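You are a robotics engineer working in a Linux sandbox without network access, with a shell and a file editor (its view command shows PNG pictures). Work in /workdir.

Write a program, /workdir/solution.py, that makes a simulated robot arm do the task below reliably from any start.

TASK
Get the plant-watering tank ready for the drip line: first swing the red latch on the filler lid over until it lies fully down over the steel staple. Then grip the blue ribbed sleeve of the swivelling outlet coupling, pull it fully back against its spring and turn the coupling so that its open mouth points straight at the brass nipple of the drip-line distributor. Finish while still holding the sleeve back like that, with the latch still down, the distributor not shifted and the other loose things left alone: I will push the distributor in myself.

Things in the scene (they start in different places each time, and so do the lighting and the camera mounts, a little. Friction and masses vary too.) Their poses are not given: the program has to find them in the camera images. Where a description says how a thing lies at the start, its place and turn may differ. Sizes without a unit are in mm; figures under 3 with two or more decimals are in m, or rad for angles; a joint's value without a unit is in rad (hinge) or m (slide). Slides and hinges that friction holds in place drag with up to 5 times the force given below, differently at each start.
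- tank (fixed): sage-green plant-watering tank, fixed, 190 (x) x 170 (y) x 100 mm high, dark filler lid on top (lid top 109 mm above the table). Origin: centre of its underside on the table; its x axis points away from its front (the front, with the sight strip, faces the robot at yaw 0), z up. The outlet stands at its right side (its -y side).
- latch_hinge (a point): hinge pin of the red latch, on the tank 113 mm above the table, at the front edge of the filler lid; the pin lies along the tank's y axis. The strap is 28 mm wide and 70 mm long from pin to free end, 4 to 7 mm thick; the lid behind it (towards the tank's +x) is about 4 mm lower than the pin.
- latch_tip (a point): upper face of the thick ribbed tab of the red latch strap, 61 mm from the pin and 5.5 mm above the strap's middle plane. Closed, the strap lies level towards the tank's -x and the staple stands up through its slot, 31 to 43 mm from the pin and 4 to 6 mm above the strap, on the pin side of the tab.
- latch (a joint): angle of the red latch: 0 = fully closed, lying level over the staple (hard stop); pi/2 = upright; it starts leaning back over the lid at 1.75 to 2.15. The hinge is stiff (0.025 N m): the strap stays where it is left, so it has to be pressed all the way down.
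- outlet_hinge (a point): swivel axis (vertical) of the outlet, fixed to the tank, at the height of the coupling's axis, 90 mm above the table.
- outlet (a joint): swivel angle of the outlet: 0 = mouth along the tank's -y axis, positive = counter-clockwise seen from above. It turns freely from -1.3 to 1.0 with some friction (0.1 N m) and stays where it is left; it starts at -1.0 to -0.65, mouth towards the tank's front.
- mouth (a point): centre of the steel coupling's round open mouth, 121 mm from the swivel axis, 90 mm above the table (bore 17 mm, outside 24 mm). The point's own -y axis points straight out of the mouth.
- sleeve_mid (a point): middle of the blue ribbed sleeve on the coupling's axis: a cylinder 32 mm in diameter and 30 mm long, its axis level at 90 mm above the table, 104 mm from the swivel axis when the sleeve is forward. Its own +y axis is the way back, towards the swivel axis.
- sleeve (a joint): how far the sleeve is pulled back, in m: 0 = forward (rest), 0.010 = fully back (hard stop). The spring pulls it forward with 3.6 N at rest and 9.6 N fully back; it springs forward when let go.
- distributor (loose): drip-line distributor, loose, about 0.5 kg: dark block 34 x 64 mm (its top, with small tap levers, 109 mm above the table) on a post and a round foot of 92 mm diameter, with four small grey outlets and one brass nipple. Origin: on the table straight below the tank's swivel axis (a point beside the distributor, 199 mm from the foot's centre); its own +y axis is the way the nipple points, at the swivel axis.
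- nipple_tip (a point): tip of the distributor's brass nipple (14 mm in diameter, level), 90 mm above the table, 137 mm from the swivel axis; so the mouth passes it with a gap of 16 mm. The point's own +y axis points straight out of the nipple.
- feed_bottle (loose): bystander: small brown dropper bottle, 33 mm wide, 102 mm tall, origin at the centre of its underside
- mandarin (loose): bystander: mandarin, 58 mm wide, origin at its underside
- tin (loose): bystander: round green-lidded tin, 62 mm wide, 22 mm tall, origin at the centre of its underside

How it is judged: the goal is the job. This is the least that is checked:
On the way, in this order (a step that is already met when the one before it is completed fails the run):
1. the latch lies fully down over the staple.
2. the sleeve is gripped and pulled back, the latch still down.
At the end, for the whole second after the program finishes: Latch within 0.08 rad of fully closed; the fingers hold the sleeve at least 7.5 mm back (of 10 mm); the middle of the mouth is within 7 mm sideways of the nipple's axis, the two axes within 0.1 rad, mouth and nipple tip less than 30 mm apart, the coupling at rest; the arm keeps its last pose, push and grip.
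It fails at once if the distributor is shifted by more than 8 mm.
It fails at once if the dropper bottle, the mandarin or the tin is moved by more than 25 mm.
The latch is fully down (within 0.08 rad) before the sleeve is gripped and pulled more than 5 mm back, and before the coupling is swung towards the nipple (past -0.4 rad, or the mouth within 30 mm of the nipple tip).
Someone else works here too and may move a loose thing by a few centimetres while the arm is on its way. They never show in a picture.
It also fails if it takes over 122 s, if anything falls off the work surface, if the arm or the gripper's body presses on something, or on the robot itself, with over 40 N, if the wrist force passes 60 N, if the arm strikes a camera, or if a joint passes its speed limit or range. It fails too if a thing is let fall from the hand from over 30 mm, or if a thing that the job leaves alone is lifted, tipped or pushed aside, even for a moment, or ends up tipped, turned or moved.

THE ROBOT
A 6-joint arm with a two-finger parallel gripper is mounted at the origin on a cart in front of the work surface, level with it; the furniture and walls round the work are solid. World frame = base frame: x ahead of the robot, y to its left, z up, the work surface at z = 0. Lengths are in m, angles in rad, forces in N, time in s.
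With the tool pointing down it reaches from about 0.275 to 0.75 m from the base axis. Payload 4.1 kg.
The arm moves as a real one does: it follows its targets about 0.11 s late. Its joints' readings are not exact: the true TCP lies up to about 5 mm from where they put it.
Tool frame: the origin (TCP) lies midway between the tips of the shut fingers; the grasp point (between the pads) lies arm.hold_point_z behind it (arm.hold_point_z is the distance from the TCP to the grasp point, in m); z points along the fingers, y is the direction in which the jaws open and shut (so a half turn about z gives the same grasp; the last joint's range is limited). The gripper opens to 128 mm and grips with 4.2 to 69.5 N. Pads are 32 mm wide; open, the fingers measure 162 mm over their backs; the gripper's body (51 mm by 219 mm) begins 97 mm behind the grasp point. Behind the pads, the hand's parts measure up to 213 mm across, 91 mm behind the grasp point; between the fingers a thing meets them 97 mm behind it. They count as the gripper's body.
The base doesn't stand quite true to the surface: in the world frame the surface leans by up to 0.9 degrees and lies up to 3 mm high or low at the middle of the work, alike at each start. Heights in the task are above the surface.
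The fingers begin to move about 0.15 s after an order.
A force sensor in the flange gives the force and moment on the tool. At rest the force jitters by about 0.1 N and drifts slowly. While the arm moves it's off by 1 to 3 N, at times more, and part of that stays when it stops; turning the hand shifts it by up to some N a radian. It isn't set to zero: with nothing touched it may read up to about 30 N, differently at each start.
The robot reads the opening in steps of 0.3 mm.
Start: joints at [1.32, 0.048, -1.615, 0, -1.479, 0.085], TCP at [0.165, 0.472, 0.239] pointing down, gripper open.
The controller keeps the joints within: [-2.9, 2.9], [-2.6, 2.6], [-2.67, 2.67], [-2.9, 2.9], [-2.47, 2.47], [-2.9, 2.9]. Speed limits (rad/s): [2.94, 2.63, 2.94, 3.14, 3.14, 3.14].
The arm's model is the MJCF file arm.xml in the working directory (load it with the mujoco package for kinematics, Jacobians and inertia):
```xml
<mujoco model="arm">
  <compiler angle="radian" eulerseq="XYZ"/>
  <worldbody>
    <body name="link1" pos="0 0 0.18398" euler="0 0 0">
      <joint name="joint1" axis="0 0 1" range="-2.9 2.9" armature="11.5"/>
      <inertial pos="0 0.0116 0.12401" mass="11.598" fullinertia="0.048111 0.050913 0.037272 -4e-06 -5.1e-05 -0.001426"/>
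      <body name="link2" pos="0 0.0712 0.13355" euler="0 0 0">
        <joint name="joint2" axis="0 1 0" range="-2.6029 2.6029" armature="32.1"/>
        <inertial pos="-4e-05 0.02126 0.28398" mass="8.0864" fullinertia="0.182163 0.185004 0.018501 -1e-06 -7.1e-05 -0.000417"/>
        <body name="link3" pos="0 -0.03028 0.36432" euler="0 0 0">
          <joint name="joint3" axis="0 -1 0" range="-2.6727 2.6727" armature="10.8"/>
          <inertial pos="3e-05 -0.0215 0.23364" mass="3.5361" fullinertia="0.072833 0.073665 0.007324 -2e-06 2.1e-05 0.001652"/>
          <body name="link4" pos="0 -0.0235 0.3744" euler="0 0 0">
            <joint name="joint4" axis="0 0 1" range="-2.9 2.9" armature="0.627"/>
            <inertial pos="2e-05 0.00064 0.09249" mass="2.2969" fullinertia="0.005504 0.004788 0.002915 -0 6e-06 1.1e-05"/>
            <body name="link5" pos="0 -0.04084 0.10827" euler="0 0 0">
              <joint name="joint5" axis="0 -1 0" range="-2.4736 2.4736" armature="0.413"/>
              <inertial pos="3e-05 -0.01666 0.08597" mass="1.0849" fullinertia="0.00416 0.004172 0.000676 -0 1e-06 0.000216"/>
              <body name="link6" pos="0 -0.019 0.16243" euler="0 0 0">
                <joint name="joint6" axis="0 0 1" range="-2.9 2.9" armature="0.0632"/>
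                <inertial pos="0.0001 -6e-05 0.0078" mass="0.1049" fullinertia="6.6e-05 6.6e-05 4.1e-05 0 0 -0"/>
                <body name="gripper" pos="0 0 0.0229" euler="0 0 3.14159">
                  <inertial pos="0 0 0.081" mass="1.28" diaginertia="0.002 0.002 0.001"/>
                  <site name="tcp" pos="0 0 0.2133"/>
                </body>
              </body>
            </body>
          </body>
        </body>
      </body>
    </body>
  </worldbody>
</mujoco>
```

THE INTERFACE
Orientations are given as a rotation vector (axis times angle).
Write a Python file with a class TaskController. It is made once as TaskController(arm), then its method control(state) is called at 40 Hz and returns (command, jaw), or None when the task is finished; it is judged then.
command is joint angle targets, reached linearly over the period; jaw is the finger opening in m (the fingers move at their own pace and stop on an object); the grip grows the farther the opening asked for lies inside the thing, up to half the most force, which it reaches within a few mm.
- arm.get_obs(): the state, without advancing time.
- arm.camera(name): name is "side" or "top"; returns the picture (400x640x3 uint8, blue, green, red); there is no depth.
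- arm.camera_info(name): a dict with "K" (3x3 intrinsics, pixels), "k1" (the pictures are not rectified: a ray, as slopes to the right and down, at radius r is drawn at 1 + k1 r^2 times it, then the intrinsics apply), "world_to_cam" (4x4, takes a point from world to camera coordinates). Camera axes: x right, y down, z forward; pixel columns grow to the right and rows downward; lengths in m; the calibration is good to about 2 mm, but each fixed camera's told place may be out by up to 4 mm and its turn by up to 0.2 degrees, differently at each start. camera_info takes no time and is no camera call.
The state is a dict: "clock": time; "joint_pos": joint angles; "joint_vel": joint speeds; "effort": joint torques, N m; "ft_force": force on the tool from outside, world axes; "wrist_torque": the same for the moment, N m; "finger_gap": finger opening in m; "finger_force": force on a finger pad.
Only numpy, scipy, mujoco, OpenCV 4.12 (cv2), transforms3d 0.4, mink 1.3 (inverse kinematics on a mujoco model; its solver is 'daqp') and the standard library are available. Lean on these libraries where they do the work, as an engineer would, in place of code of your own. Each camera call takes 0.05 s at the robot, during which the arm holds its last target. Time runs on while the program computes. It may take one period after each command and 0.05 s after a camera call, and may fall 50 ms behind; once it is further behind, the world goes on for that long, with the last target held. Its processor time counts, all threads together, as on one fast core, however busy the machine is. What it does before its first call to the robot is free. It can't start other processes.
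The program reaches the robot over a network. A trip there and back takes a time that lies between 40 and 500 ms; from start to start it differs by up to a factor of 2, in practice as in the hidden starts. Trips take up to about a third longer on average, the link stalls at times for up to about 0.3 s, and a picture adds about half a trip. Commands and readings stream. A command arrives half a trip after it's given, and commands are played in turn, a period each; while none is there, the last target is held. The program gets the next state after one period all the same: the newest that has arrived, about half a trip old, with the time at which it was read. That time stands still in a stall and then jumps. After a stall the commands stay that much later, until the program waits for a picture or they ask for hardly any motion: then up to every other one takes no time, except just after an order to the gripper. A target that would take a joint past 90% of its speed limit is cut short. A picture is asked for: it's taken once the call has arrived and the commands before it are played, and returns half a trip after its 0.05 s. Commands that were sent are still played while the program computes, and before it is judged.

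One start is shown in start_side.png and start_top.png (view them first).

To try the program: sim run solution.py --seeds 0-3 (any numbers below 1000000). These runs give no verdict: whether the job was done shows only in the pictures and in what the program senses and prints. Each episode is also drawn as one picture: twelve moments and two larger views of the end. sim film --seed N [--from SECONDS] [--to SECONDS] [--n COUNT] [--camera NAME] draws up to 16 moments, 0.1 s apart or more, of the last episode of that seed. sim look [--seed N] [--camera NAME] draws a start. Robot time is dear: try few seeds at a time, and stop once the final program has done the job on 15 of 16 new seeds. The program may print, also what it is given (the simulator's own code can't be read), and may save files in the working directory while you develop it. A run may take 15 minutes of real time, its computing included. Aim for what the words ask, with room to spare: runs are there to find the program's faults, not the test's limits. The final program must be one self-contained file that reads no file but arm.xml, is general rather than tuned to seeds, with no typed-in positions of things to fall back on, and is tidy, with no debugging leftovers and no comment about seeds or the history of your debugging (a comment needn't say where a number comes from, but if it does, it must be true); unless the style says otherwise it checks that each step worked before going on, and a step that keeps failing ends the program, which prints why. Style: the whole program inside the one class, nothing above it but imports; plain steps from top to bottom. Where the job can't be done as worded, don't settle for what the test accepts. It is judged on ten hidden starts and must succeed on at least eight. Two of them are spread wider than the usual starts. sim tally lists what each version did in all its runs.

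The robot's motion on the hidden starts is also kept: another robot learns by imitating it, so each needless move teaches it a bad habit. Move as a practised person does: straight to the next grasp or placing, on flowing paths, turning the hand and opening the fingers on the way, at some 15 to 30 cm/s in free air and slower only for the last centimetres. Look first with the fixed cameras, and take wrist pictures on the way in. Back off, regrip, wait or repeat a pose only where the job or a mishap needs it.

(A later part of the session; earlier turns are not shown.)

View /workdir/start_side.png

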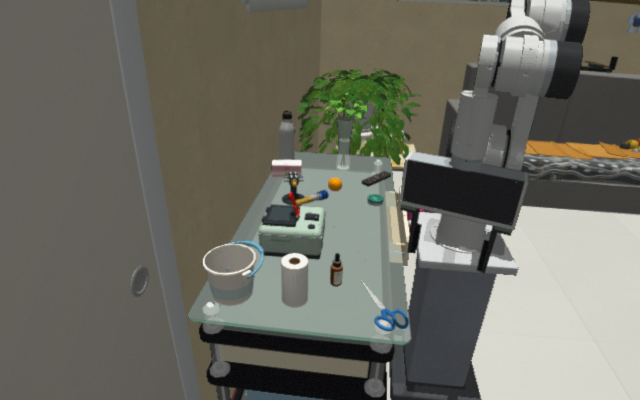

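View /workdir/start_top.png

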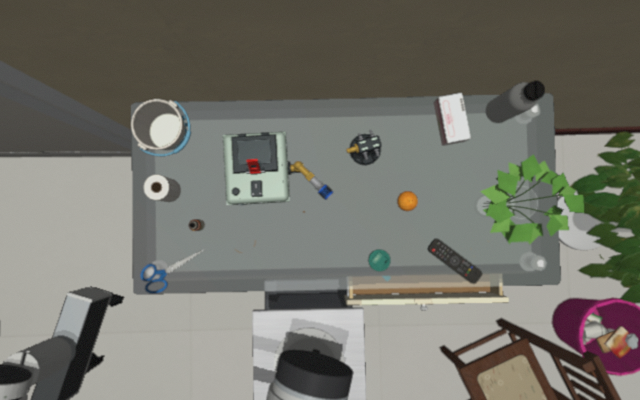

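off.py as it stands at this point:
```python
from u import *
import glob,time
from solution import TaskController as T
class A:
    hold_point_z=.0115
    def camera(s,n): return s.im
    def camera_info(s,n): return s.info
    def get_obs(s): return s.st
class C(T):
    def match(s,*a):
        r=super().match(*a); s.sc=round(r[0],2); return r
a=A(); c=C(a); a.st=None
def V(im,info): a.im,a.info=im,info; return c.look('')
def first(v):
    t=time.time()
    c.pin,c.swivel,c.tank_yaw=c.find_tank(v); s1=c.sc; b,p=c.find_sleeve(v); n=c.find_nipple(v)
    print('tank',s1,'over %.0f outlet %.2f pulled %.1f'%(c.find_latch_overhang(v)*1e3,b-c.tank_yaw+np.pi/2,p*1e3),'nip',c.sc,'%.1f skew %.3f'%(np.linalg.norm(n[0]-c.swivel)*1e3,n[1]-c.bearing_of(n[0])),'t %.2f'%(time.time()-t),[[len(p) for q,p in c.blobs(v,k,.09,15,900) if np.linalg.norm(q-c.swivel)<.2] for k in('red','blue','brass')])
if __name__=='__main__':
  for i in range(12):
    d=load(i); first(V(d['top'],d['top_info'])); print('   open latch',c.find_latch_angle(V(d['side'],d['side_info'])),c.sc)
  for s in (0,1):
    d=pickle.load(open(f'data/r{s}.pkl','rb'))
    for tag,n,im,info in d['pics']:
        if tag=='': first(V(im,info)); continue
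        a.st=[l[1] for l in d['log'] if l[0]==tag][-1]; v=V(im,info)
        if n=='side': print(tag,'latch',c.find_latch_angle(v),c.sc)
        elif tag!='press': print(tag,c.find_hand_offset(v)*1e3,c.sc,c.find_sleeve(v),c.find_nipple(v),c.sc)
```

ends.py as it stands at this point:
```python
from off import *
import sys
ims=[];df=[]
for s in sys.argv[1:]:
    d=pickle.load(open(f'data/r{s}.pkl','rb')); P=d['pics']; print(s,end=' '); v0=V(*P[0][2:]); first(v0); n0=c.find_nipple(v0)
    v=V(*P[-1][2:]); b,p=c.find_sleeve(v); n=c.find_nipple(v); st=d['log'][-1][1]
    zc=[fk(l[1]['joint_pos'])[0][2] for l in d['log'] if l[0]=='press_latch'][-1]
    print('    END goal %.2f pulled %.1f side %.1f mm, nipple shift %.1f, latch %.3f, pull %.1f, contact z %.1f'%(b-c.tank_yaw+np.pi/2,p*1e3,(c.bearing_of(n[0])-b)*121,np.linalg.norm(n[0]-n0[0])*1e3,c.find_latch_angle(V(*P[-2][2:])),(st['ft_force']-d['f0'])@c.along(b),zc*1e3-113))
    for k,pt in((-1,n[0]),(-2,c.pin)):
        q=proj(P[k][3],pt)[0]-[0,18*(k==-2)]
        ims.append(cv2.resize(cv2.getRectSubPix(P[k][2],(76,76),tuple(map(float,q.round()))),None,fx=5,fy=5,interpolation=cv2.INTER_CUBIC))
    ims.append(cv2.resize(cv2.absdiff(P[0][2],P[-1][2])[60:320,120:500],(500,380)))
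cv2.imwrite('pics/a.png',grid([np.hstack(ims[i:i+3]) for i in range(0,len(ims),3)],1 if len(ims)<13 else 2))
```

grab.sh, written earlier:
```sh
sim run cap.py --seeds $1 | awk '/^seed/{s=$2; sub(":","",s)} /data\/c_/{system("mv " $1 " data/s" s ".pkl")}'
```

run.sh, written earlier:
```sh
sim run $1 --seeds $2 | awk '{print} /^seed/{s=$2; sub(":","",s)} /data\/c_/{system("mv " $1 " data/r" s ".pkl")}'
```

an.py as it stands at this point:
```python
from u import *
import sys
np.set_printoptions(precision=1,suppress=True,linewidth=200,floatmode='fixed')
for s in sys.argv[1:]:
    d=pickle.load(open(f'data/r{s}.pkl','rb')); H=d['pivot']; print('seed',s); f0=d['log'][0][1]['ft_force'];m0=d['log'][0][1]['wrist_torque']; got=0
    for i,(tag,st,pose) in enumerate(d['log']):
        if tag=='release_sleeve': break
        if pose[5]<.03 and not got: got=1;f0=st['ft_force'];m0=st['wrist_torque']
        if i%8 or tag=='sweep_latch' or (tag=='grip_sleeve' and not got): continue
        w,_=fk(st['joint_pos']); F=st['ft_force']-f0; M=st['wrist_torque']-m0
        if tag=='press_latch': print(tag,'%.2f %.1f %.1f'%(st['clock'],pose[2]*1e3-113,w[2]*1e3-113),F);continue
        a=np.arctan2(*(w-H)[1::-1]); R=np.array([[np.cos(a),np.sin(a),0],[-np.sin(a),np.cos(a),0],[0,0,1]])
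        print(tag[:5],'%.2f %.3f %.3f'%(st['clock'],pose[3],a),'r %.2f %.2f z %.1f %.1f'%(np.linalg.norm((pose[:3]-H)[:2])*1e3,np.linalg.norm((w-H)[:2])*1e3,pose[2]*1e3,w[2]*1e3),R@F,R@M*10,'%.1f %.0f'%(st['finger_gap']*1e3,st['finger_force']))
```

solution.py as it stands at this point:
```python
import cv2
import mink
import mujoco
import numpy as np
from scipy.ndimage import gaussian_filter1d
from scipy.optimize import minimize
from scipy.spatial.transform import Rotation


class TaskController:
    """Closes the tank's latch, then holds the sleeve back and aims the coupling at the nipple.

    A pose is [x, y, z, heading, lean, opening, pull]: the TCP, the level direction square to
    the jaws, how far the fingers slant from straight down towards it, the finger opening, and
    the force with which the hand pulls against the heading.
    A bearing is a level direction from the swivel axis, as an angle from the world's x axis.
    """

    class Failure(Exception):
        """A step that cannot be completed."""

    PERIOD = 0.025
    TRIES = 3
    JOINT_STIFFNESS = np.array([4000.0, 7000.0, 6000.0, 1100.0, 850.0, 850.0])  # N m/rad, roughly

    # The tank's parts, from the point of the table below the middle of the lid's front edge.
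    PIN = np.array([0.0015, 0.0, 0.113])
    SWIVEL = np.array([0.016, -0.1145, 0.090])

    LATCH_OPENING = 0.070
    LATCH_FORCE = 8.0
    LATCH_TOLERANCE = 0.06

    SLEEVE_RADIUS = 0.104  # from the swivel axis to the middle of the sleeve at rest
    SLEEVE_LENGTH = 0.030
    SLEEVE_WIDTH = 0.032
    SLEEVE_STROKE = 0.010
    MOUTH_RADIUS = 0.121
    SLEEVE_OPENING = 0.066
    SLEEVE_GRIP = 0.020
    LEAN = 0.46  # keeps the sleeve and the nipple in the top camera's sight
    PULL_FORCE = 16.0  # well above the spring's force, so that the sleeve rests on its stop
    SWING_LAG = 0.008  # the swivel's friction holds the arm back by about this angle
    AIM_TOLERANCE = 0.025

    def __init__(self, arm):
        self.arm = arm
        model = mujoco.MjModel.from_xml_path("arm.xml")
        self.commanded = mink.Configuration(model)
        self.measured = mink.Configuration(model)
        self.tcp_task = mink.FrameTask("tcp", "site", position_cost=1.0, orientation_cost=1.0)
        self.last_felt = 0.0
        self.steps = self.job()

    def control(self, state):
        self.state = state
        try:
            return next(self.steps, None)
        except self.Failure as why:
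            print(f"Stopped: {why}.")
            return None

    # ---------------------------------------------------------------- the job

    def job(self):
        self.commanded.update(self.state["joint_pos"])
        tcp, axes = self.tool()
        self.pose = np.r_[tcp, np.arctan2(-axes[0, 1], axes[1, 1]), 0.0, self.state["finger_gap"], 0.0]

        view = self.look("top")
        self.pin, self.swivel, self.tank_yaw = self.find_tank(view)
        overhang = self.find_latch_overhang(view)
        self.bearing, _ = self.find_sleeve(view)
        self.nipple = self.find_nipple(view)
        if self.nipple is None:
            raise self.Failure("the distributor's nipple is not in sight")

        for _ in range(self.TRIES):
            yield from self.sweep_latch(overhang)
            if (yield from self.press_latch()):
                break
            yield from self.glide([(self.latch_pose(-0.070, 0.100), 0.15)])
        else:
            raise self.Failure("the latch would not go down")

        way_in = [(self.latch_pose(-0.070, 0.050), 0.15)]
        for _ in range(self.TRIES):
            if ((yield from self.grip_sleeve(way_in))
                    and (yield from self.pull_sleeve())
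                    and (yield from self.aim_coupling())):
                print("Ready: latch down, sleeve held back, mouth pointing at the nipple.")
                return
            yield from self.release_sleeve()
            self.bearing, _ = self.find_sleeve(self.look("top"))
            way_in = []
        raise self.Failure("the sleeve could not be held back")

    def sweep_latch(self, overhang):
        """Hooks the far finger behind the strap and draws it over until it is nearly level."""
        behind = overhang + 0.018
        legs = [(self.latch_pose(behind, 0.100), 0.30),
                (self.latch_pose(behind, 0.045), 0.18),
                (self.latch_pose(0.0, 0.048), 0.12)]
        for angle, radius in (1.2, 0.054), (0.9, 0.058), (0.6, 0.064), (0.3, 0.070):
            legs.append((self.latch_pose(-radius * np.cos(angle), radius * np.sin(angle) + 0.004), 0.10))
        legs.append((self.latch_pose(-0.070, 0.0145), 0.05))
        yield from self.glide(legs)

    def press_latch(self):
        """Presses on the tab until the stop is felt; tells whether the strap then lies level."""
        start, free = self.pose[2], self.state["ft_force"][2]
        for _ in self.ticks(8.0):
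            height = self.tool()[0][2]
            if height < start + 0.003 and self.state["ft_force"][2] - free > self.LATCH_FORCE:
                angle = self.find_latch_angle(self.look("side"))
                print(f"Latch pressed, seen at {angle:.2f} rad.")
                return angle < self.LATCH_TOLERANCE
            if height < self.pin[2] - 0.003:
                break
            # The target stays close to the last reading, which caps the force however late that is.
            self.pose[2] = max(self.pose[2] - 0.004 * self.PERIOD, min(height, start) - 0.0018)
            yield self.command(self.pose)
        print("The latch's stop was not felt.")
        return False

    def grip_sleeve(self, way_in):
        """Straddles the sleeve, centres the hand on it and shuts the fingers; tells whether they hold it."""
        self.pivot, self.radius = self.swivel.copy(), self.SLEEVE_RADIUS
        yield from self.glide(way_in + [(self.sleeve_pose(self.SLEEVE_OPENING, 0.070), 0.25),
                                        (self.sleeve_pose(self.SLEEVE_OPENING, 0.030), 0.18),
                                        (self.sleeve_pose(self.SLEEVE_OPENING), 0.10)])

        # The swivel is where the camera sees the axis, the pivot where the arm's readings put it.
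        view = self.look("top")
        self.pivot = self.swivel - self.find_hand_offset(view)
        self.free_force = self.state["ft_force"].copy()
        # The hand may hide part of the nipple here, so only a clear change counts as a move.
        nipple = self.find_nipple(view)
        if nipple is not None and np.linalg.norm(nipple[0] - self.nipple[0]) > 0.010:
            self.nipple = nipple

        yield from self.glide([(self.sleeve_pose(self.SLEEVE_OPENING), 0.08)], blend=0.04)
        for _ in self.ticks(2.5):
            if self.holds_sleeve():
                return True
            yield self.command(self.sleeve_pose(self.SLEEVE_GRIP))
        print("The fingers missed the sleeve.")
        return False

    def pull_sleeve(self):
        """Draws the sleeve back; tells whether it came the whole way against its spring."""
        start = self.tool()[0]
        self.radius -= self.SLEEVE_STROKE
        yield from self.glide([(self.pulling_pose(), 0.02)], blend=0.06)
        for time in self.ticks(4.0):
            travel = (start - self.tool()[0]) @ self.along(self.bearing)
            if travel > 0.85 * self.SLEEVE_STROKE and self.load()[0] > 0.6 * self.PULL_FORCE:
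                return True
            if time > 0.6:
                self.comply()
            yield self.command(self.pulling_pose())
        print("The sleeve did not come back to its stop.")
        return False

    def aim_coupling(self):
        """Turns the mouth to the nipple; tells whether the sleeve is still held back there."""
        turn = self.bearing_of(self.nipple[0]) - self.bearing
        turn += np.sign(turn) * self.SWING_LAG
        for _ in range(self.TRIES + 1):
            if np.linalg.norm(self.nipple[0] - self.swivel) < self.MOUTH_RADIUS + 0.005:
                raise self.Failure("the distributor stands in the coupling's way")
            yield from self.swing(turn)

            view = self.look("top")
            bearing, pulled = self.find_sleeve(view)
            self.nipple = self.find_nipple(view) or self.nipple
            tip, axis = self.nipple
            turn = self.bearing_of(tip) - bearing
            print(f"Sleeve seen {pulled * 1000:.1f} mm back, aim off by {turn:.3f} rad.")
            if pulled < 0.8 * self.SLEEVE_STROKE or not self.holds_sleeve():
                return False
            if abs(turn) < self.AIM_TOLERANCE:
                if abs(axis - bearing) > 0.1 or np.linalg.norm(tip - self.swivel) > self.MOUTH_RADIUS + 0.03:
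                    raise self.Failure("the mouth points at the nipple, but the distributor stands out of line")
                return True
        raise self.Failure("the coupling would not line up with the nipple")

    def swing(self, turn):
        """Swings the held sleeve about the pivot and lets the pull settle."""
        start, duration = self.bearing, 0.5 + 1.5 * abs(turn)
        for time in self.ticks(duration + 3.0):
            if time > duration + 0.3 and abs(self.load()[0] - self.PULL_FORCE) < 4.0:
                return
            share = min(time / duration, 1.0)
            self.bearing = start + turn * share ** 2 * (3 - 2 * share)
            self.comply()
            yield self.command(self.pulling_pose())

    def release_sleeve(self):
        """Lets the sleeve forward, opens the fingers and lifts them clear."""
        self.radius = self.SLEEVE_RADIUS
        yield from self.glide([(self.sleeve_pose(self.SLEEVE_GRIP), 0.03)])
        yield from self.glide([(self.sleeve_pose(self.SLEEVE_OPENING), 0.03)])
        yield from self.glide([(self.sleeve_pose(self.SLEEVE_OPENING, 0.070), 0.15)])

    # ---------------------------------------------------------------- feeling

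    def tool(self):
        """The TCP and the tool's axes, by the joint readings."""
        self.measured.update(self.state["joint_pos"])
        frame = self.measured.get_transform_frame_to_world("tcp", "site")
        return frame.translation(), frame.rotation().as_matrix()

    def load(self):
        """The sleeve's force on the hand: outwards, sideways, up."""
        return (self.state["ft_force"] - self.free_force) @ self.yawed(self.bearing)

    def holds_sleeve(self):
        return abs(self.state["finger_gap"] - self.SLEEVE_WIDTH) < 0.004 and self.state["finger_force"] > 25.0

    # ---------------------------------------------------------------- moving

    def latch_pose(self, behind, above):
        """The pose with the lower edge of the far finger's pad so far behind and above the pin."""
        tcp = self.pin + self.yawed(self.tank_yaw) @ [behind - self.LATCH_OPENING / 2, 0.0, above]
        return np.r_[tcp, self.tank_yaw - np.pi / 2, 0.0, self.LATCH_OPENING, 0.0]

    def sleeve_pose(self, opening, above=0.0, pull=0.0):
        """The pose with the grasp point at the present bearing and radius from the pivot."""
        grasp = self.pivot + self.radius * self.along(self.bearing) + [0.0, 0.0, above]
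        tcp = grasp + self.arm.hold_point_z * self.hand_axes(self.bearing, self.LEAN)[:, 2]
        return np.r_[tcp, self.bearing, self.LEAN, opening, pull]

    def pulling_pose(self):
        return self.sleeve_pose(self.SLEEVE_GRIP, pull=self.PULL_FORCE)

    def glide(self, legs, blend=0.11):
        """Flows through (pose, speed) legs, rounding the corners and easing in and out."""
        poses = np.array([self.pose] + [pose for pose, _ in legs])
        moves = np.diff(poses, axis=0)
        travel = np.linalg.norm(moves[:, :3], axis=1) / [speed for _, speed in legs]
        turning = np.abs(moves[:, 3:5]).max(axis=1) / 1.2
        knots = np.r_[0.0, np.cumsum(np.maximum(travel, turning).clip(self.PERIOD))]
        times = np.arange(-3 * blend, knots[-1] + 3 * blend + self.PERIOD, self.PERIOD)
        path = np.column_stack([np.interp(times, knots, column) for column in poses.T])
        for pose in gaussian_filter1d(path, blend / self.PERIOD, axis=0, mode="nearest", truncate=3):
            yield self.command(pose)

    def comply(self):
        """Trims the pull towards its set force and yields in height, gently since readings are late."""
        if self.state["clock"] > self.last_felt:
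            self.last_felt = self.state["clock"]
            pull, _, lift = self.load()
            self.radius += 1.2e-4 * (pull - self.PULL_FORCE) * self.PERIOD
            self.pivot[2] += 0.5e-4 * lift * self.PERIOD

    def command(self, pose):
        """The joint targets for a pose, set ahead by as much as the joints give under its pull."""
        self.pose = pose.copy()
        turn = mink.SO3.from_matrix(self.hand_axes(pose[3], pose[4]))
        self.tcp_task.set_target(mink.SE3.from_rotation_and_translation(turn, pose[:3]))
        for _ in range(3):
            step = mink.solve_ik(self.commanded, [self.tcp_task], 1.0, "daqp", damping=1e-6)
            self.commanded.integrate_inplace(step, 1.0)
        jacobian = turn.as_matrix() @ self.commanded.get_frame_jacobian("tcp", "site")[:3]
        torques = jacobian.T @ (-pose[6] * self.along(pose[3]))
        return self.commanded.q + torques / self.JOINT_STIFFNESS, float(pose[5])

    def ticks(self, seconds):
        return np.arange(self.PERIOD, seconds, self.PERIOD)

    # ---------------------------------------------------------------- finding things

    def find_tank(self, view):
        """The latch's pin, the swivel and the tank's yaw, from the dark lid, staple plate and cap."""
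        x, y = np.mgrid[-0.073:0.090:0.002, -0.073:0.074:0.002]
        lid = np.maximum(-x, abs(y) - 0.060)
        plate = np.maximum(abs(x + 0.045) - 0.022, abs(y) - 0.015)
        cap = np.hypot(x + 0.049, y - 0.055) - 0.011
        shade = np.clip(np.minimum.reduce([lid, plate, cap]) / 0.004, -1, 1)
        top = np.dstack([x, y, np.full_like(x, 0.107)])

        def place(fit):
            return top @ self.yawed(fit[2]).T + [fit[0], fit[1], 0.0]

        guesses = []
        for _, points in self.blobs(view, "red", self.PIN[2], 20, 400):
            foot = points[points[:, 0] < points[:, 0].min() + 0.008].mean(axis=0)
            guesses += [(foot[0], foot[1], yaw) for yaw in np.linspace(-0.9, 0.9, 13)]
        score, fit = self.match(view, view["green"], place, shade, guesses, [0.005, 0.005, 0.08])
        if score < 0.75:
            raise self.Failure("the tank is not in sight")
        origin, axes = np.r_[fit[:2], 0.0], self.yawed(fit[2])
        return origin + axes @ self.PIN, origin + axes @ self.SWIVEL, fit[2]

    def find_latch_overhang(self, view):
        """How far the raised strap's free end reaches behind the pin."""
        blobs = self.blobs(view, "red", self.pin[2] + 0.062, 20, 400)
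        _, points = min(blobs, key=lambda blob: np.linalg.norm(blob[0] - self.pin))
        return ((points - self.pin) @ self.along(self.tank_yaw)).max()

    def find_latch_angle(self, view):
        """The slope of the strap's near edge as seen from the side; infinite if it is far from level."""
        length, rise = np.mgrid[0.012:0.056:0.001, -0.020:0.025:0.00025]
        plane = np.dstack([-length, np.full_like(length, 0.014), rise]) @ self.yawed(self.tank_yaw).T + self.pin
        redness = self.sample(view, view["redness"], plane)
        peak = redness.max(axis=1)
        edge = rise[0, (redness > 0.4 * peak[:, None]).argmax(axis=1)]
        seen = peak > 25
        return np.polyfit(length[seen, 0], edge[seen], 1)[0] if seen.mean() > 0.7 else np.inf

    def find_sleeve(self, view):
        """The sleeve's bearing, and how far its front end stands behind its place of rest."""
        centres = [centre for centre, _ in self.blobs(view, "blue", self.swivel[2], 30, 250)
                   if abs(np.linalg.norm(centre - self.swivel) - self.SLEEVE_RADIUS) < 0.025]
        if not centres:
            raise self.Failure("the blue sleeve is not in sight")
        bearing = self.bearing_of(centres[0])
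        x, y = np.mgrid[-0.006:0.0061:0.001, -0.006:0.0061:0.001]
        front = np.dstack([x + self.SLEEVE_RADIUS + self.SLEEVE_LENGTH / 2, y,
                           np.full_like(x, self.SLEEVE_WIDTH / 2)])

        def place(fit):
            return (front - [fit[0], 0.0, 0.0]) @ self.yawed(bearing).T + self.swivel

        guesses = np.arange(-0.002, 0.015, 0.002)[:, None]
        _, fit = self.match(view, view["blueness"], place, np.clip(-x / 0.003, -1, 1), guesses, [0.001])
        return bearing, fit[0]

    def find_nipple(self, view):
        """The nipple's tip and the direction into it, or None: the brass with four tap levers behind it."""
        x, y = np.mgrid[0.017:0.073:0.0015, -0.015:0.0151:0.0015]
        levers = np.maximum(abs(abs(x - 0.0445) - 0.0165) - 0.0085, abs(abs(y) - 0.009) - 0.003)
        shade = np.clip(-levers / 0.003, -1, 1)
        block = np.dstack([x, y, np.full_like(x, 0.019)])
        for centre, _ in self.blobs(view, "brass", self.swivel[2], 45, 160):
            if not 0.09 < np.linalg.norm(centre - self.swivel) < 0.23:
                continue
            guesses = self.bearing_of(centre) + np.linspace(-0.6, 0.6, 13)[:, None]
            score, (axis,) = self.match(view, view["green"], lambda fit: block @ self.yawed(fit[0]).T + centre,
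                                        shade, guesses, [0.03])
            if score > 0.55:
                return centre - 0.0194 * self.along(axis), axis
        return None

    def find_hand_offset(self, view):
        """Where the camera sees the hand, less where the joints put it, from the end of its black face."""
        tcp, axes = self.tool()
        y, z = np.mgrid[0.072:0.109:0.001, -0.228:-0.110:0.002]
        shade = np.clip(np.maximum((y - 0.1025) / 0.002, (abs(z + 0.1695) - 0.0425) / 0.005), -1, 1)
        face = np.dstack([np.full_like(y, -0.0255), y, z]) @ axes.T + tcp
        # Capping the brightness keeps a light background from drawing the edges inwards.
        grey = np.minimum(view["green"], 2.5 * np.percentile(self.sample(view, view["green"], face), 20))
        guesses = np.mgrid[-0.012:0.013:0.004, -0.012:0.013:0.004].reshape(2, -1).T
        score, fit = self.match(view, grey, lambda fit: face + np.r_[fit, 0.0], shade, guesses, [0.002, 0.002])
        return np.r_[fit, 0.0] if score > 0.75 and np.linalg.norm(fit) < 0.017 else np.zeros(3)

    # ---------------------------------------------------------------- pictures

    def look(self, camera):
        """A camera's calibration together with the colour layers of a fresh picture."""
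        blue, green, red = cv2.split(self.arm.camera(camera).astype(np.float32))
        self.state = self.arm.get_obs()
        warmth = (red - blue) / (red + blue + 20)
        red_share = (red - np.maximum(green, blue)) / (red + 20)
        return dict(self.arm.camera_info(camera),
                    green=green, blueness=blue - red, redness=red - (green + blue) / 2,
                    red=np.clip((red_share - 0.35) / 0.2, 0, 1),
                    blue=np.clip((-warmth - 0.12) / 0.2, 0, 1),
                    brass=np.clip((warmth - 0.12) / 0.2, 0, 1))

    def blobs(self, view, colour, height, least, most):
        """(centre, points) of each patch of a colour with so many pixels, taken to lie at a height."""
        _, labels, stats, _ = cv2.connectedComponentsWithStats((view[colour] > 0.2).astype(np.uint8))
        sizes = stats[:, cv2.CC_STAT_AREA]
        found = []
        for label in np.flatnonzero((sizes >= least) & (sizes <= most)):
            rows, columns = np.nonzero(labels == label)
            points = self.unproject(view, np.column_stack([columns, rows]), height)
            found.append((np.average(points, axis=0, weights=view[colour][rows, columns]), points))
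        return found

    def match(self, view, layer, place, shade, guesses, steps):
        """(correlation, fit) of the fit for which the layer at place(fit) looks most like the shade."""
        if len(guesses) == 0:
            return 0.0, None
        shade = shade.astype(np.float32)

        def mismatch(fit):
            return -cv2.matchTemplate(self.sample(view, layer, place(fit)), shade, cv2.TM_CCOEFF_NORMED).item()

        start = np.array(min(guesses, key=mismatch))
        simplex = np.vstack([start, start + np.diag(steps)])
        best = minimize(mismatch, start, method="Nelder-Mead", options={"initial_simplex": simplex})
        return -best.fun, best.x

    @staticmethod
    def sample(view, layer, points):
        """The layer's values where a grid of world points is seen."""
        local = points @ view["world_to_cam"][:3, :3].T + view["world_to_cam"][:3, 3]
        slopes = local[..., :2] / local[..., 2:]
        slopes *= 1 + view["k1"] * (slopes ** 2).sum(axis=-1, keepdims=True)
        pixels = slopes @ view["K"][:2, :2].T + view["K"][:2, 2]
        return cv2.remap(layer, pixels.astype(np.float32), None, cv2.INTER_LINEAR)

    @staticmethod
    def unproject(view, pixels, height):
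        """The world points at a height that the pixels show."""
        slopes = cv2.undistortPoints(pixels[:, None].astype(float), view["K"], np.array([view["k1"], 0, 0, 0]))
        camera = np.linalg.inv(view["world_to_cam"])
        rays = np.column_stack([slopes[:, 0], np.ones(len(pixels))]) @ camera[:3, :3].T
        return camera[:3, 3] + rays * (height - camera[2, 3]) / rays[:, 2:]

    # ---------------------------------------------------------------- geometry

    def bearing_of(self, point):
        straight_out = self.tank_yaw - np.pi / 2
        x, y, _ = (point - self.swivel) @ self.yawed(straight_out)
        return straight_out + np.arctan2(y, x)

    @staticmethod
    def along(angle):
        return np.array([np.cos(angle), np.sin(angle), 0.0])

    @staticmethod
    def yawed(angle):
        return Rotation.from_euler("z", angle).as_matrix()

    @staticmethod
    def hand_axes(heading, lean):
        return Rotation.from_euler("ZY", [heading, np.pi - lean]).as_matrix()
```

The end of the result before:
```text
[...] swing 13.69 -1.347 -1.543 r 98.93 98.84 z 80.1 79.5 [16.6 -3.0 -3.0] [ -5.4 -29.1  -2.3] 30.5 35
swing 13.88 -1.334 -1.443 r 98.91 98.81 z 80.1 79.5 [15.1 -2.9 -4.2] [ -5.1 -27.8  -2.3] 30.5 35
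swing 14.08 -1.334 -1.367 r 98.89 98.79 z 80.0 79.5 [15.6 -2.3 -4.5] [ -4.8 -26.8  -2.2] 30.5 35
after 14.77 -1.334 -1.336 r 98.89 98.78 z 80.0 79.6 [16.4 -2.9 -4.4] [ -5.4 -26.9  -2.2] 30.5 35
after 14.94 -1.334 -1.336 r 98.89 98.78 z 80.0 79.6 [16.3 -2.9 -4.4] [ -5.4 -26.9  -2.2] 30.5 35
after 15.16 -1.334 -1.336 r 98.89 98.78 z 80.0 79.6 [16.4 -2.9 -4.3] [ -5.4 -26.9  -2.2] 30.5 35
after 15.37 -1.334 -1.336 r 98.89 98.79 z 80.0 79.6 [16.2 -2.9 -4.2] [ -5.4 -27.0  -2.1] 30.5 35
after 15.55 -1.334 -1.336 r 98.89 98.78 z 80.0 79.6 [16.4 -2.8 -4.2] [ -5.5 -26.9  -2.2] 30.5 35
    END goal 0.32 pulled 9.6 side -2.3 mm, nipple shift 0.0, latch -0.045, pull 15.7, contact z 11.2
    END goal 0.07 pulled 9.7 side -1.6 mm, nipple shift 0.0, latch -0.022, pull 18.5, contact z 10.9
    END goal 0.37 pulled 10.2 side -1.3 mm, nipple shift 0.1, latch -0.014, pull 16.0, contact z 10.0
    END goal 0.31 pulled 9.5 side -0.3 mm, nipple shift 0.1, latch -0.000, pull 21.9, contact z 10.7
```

```bash
cd /workdir; python - <<'E'
s=open('solution.py').read()
def rep(a,b):
    global s
    assert s.count(a)==1,a
    s=s.replace(a,b)
rep("    SWING_LAG = 0.008  # the swivel's friction holds the arm back by about this angle\n","")
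rep("        turn += np.sign(turn) * self.SWING_LAG\n","")
rep("""self.SLEEVE_RADIUS) < 0.025]""","""self.SLEEVE_RADIUS) < 0.025
                   and (centre - self.swivel) @ self.along(self.tank_yaw - np.pi / 2) > 0]""")
rep('"blue", self.swivel[2], 30, 250','"blue", self.swivel[2], 20, 250')
rep("""        blue, green, red = cv2.split(self.arm.camera(camera).astype(np.float32))
        self.state = self.arm.get_obs()
""","""        picture = self.arm.camera(camera).astype(np.float32)
        self.state = self.arm.get_obs()
        # The room is mostly grey, so its mean colour stands for the light's tint and strength.
        blue, green, red = cv2.split(picture * (100 / picture[::4, ::4].mean(axis=(0, 1))))
""")
open('solution2.py','w').write(s)
E
cat > st.py <<'E'
from off import *
import importlib,sys
for mod in ('solution','solution2'):
  c=importlib.import_module(mod).TaskController(a)
  def V(p,g):
    a.im,a.info=np.clip(p[2]*np.array(g),0,255).astype(np.uint8),p[3]; return c.look('')
  for g in [(1,1,1),(.55,.55,.55),(1.35,1.35,1.35),(.85,1,1.12),(1.12,1,.85)]:
    R=[];bad=[]
    for s in (1,2,3,4,5,7,8,9,10,11):
        d=pickle.load(open(f'data/r{s}.pkl','rb')); P=d['pics']
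        try:
            v=V(P[0],g); c.pin,c.swivel,c.tank_yaw=c.find_tank(v); o=c.find_latch_overhang(v); b0,_=c.find_sleeve(v); n0=c.find_nipple(v)
            la=c.find_latch_angle(V(P[1],g)); v=V(P[-1],g); b,p=c.find_sleeve(v); n=c.find_nipple(v); a.st=d['log'][-1][1]
            R.append([la,p*1e3,c.bearing_of(n[0])-b,np.linalg.norm(n[0]-n0[0])*1e3,c.find_hand_offset(v)[1]*1e3,o*1e3])
        except Exception as e: bad.append((s,str(e)[:25]))
    print(mod,g,np.min(R,0).round(3).tolist(),np.max(R,0).round(3).tolist(),bad)
E
python st.py
```

```text
solution (1, 1, 1) [-0.099, 9.5, -0.019, 0.034, 0.0, 18.006] [0.003, 10.687, 0.012, 0.649, 0.0, 40.984] [(1, "'NoneType' object is not ")]
solution (0.55, 0.55, 0.55) [-0.098, 9.562, -0.019, 0.007, 0.0, 17.935] [0.002, 10.687, 0.01, 0.76, 0.0, 41.031] []
solution (1.35, 1.35, 1.35) [-0.096, 9.5, -0.019, 0.026, 0.0, 18.146] [0.002, 10.687, 0.012, 0.659, 0.0, 41.401] []
solution (0.85, 1, 1.12) [-0.092, 9.75, -0.022, 0.042, 0.0, 18.695] [0.003, 10.938, 0.011, 0.899, 0.0, 41.454] [(10, 'the blue sleeve is not in')]
solution (1.12, 1, 0.85) [-0.101, 9.188, -2.2, 0.023, 0.0, 17.392] [0.005, 10.375, 0.014, 1.244, 0.0, 40.632] []
solution2 (1, 1, 1) [-0.096, 9.313, -0.017, 0.018, 0.0, 18.006] [0.003, 10.625, 0.012, 0.704, 0.0, 40.983] []
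solution2 (0.55, 0.55, 0.55) [-0.095, 9.375, -0.018, 0.03, 0.0, 18.006] [0.004, 10.625, 0.012, 0.693, 0.0, 41.031] []
solution2 (1.35, 1.35, 1.35) [-0.091, 9.375, -0.018, 0.015, 0.0, 18.146] [0.002, 10.625, 0.012, 0.72, 0.0, 40.983] []
solution2 (0.85, 1, 1.12) [-0.094, 9.313, -0.017, 0.049, 0.0, 18.006] [0.003, 10.625, 0.012, 0.689, 0.0, 40.983] []
solution2 (1.12, 1, 0.85) [-0.096, 9.375, -0.018, 0.022, 0.0, 18.006] [0.003, 10.625, 0.012, 0.701, 0.0, 40.983] []
```

```bash
cd /workdir; mv solution2.py solution.py; python - <<'E'
s=open('solution.py').read()
a="        return np.r_[fit, 0.0] if score > 0.75 and np.linalg.norm(fit) < 0.017 else np.zeros(3)\n"
assert a in s
s=s.replace(a,'''        if score < 0.75 or np.linalg.norm(fit) > 0.017:
            print("The hand was not made out; going by the calibration alone.")
            return np.zeros(3)
        return np.r_[fit, 0.0]
''')
open('solution.py','w').write(s)
s=open('st.py').read()
s=s.replace("('solution','solution2')","('solution',)").replace("P=d['pics']","P=d['pics']; a.st=d['log'][-1][1]")
open('st.py','w').write(s)
E
python st.py; cat solution.py wrap.txt > dev.py; bash run.sh dev.py 100-107 | grep -v "drawn\|data/\|printed"; python ends.py $(seq 100 107)
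```

View /workdir/pics/a.png

```text
solution (1, 1, 1) [-0.096, 9.313, -0.017, 0.018, 1.204, 18.006] [0.003, 10.625, 0.012, 0.704, 9.083, 40.983] []
solution (0.55, 0.55, 0.55) [-0.095, 9.375, -0.018, 0.03, 1.204, 18.006] [0.004, 10.625, 0.012, 0.693, 9.083, 41.031] []
solution (1.35, 1.35, 1.35) [-0.091, 9.375, -0.018, 0.015, 1.257, 18.146] [0.002, 10.625, 0.012, 0.72, 9.083, 40.983] []
solution (0.85, 1, 1.12) [-0.094, 9.313, -0.017, 0.049, 1.204, 18.006] [0.003, 10.625, 0.012, 0.689, 9.083, 40.983] []
solution (1.12, 1, 0.85) [-0.096, 9.375, -0.018, 0.022, 1.204, 18.006] [0.003, 10.625, 0.012, 0.701, 9.083, 40.983] []
seed 100: stopped at 3.75 s: the force at the wrist passed 60 N (3.75 s, 0.12 s of it while the program computed)
  peaks (forces smoothed over 0.04 s; joint_speed as a share of its limit): {'wrist_N': 60.79, 'joint_speed': 0.24}
seed 101: ran (18.94 s, 0.25 s of it while the program computed)
  peaks (forces smoothed over 0.04 s; joint_speed as a share of its limit): {'wrist_N': 20.37, 'joint_speed': 0.35}
    Latch pressed, seen at -0.08 rad.
    offset [0.6 5.4 0. ]
    Sleeve seen 9.4 mm back, aim off by -0.011 rad.
    Ready: latch down, sleeve held back, mouth pointing at the nipple.
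    finished at 14.675
seed 102: ran (21.22 s, 0.12 s of it while the program computed)
  peaks (forces smoothed over 0.04 s; joint_speed as a share of its limit): {'wrist_N': 25.33, 'joint_speed': 0.34}
    Latch pressed, seen at -0.03 rad.
    offset [5.  5.6 0. ]
    Sleeve seen 9.4 mm back, aim off by -0.008 rad.
    Ready: latch down, sleeve held back, mouth pointing at the nipple.
    finished at 16.7833
seed 103: ran (20.32 s, 0.12 s of it while the program computed)
  peaks (forces smoothed over 0.04 s; joint_speed as a share of its limit): {'wrist_N': 22.55, 'joint_speed': 0.37}
    Latch pressed, seen at -0.08 rad.
    offset [ 0.4 12.5  0. ]
    Sleeve seen 10.4 mm back, aim off by -0.000 rad.
    Ready: latch down, sleeve held back, mouth pointing at the nipple.
    finished at 15.7417
seed 104: ran (21.52 s, 0.23 s of it while the program computed)
  peaks (forces smoothed over 0.04 s; joint_speed as a share of its limit): {'wrist_N': 21.02, 'joint_speed': 0.26}
    Latch pressed, seen at -0.08 rad.
    offset [-4.4  4.5  0. ]
    Sleeve seen 9.6 mm back, aim off by 0.009 rad.
    Ready: latch down, sleeve held back, mouth pointing at the nipple.
    finished at 16.0667
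seed 105: ran (19.75 s, 0.11 s of it while the program computed)
  peaks (forces smoothed over 0.04 s; joint_speed as a share of its limit): {'wrist_N': 21.04, 'joint_speed': 0.32}
    Latch pressed, seen at -0.05 rad.
    offset [ 1.9 11.1  0. ]
    Sleeve seen 9.8 mm back, aim off by -0.018 rad.
    Ready: latch down, sleeve held back, mouth pointing at the nipple.
    finished at 15.2333
seed 106: ran (20.27 s, 0.15 s of it while the program computed)
  peaks (forces smoothed over 0.04 s; joint_speed as a share of its limit): {'wrist_N': 22.71, 'joint_speed': 0.36}
    Latch pressed, seen at -0.03 rad.
    offset [-1.9  2.3  0. ]
    Sleeve seen 9.9 mm back, aim off by 0.006 rad.
    Ready: latch down, sleeve held back, mouth pointing at the nipple.
    finished at 15.525
seed 107: ran (19.62 s, 0.17 s of it while the program computed)
  peaks (forces smoothed over 0.04 s; joint_speed as a share of its limit): {'wrist_N': 22.3, 'joint_speed': 0.32}
    Latch pressed, seen at -0.07 rad.
    offset [1.1 2.2 0. ]
    Sleeve seen 10.6 mm back, aim off by -0.006 rad.
    Ready: latch down, sleeve held back, mouth pointing at the nipple.
    finished at 15.25
8 run
Traceback (most recent call last):
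  File "/workdir/ends.py", line 5, in <module>
    d=pickle.load(open(f'data/r{s}.pkl','rb')); P=d['pics']; print(s,end=' '); v0=V(*P[0][2:]); first(v0); n0=c.find_nipple(v0)
                  ~~~~^^^^^^^^^^^^^^^^^^^^^^^
FileNotFoundError: [Errno 2] No such file or directory: 'data/r100.pkl'
```

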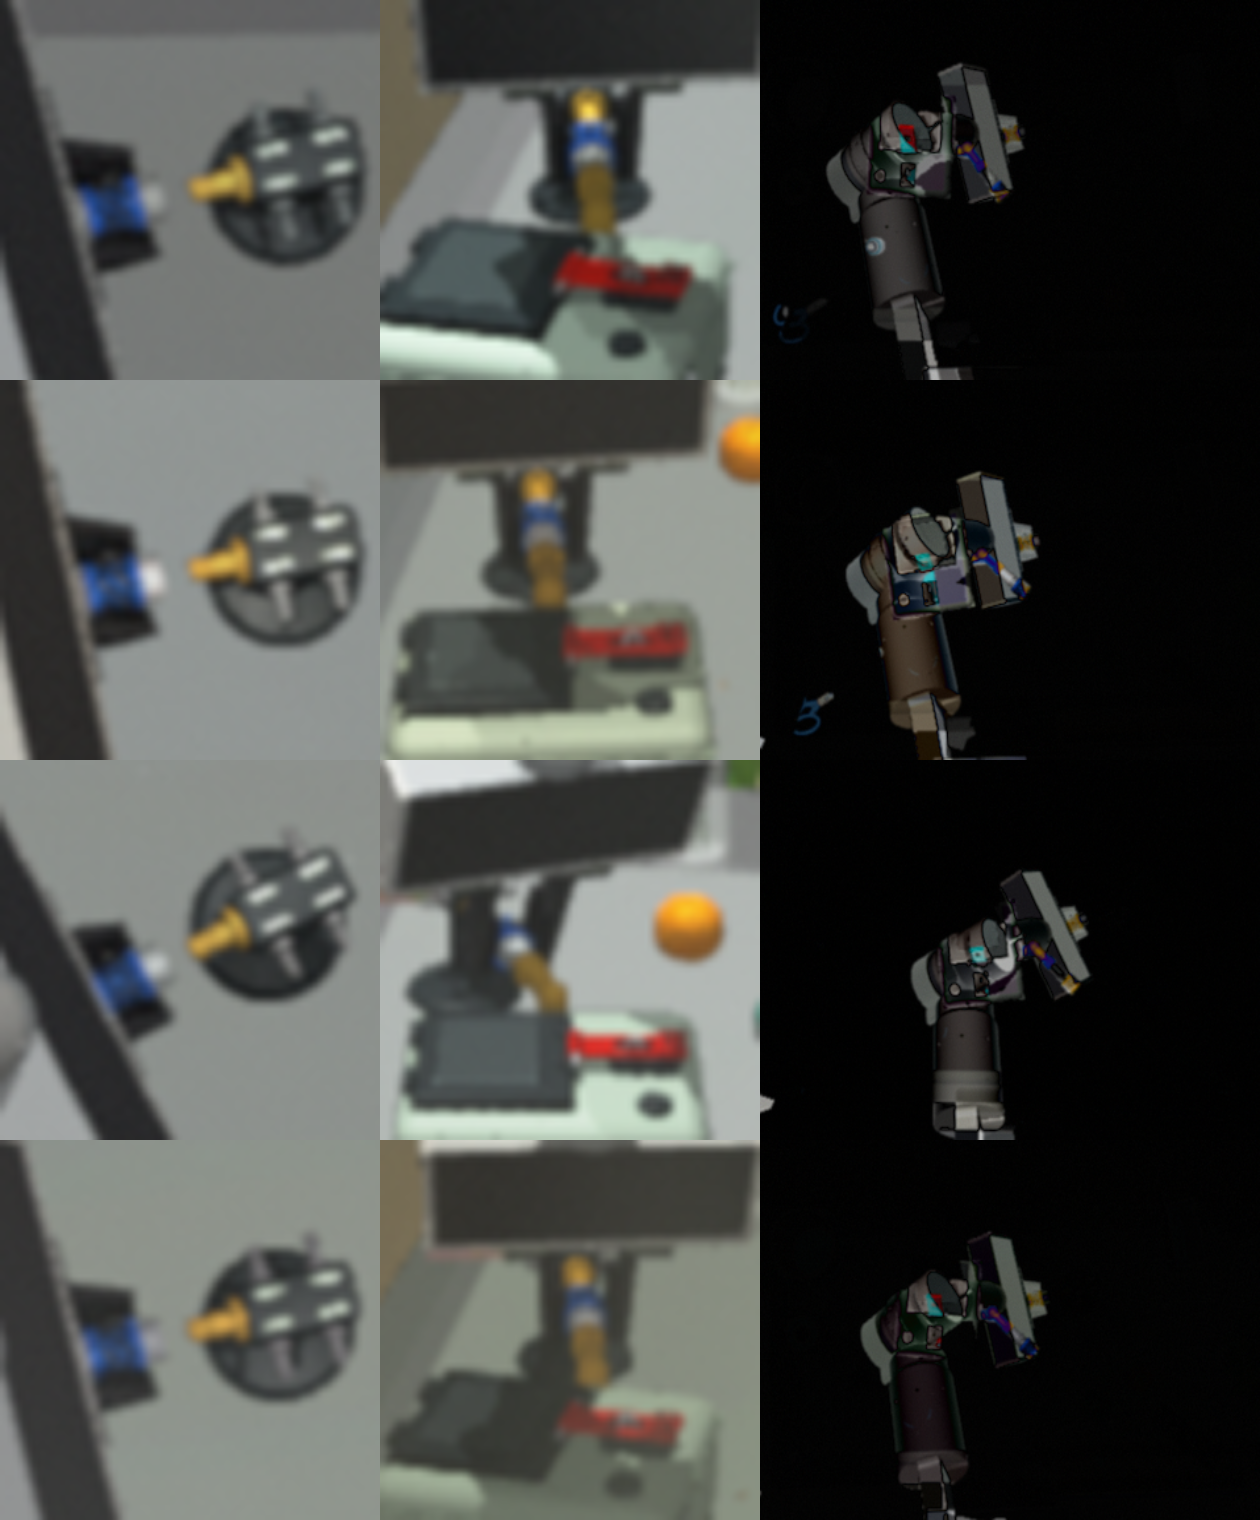

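```bash
cd /workdir; sim film --seed 100 --from 2.9 --to 3.75 --n 9 --camera side | tee f.txt; cp $(grep -o '/workdir/pics/[^ ]*png' f.txt) pics/b.png; bash grab.sh 100; python -c "
from off import *
d=load(100); first(V(d['top'],d['top_info'])); print(c.pin,c.tank_yaw); print(cv2.imread('pics/b.png').shape)
np.set_printoptions(precision=1,suppress=True)
for s in [1,2,3,4,5,7,8,9,10,11,*range(101,108)]:
    d=pickle.load(open(f'data/r{s}.pkl','rb')); v=V(*d['pics'][0][2:]); c.pin,c.swivel,c.tank_yaw=c.find_tank(v); L=[l[1] for l in d['log'] if l[0]=='sweep_latch']; F=np.array([l['ft_force']-L[0]['ft_force'] for l in L]); i=np.linalg.norm(F,axis=1).argmax()
    print(s,F[i],((fk(L[i]['joint_pos'])[0]-c.pin)@c.yawed(c.tank_yaw)+[.035,0,0])*1e3)
"
```

View /workdir/pics/b.png

```text
picture: /workdir/pics/part_0_100.png
tank 0.95 over 11 outlet -0.93 pulled -1.1 nip 0.89 136.4 skew -0.015 t 0.09 [[49, 50], [100], [162, 69, 196]]
[0.55216693 0.10354331 0.113     ] -0.14116690014020533
(900, 1200, 3)
1 [ 4.5  2.9 -2.5] [-17.5   0.4  52.1]
2 [ 5.2 -1.  -3. ] [-15.3   0.6  52.5]
3 [ 2.3  2.  -3.5] [-68.4 112.4 109.3]
4 [ 8.2 -1.4  5.3] [43.9 -0.9 46.2]
5 [ 0.5 -1.3  4.4] [22.8  9.8 96. ]
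7 [ 2.7 -4.2 -0.4] [-297.2  215.5  120.6]
8 [ 6.4 -0.1 -3.4] [-17.6   0.7  52.7]
9 [1.7 3.2 1.2] [  9.2  40.8 102.4]
10 [ 4.2 -0.3 -4.5] [-19.1   0.5  52.3]
11 [ 1.8 -3.1  2.9] [58.8  0.1 75.1]
101 [ 1.6 -2.9 -1.8] [54.1 -0.5 61.1]
102 [13.2 -1.  12.8] [37.8 -0.4 44.1]
103 [ 4.  -0.3  1.9] [27.2  1.2 45.7]
104 [ 3.4 -1.3 -4.2] [-12.    0.2  50.7]
105 [0.2 0.  3.2] [43.4  5.5 92.1]
106 [ 3.1 -1.4  2.4] [22.8  0.8 49.8]
107 [3.5 3.6 1.3] [35.   1.2 55.4]
```

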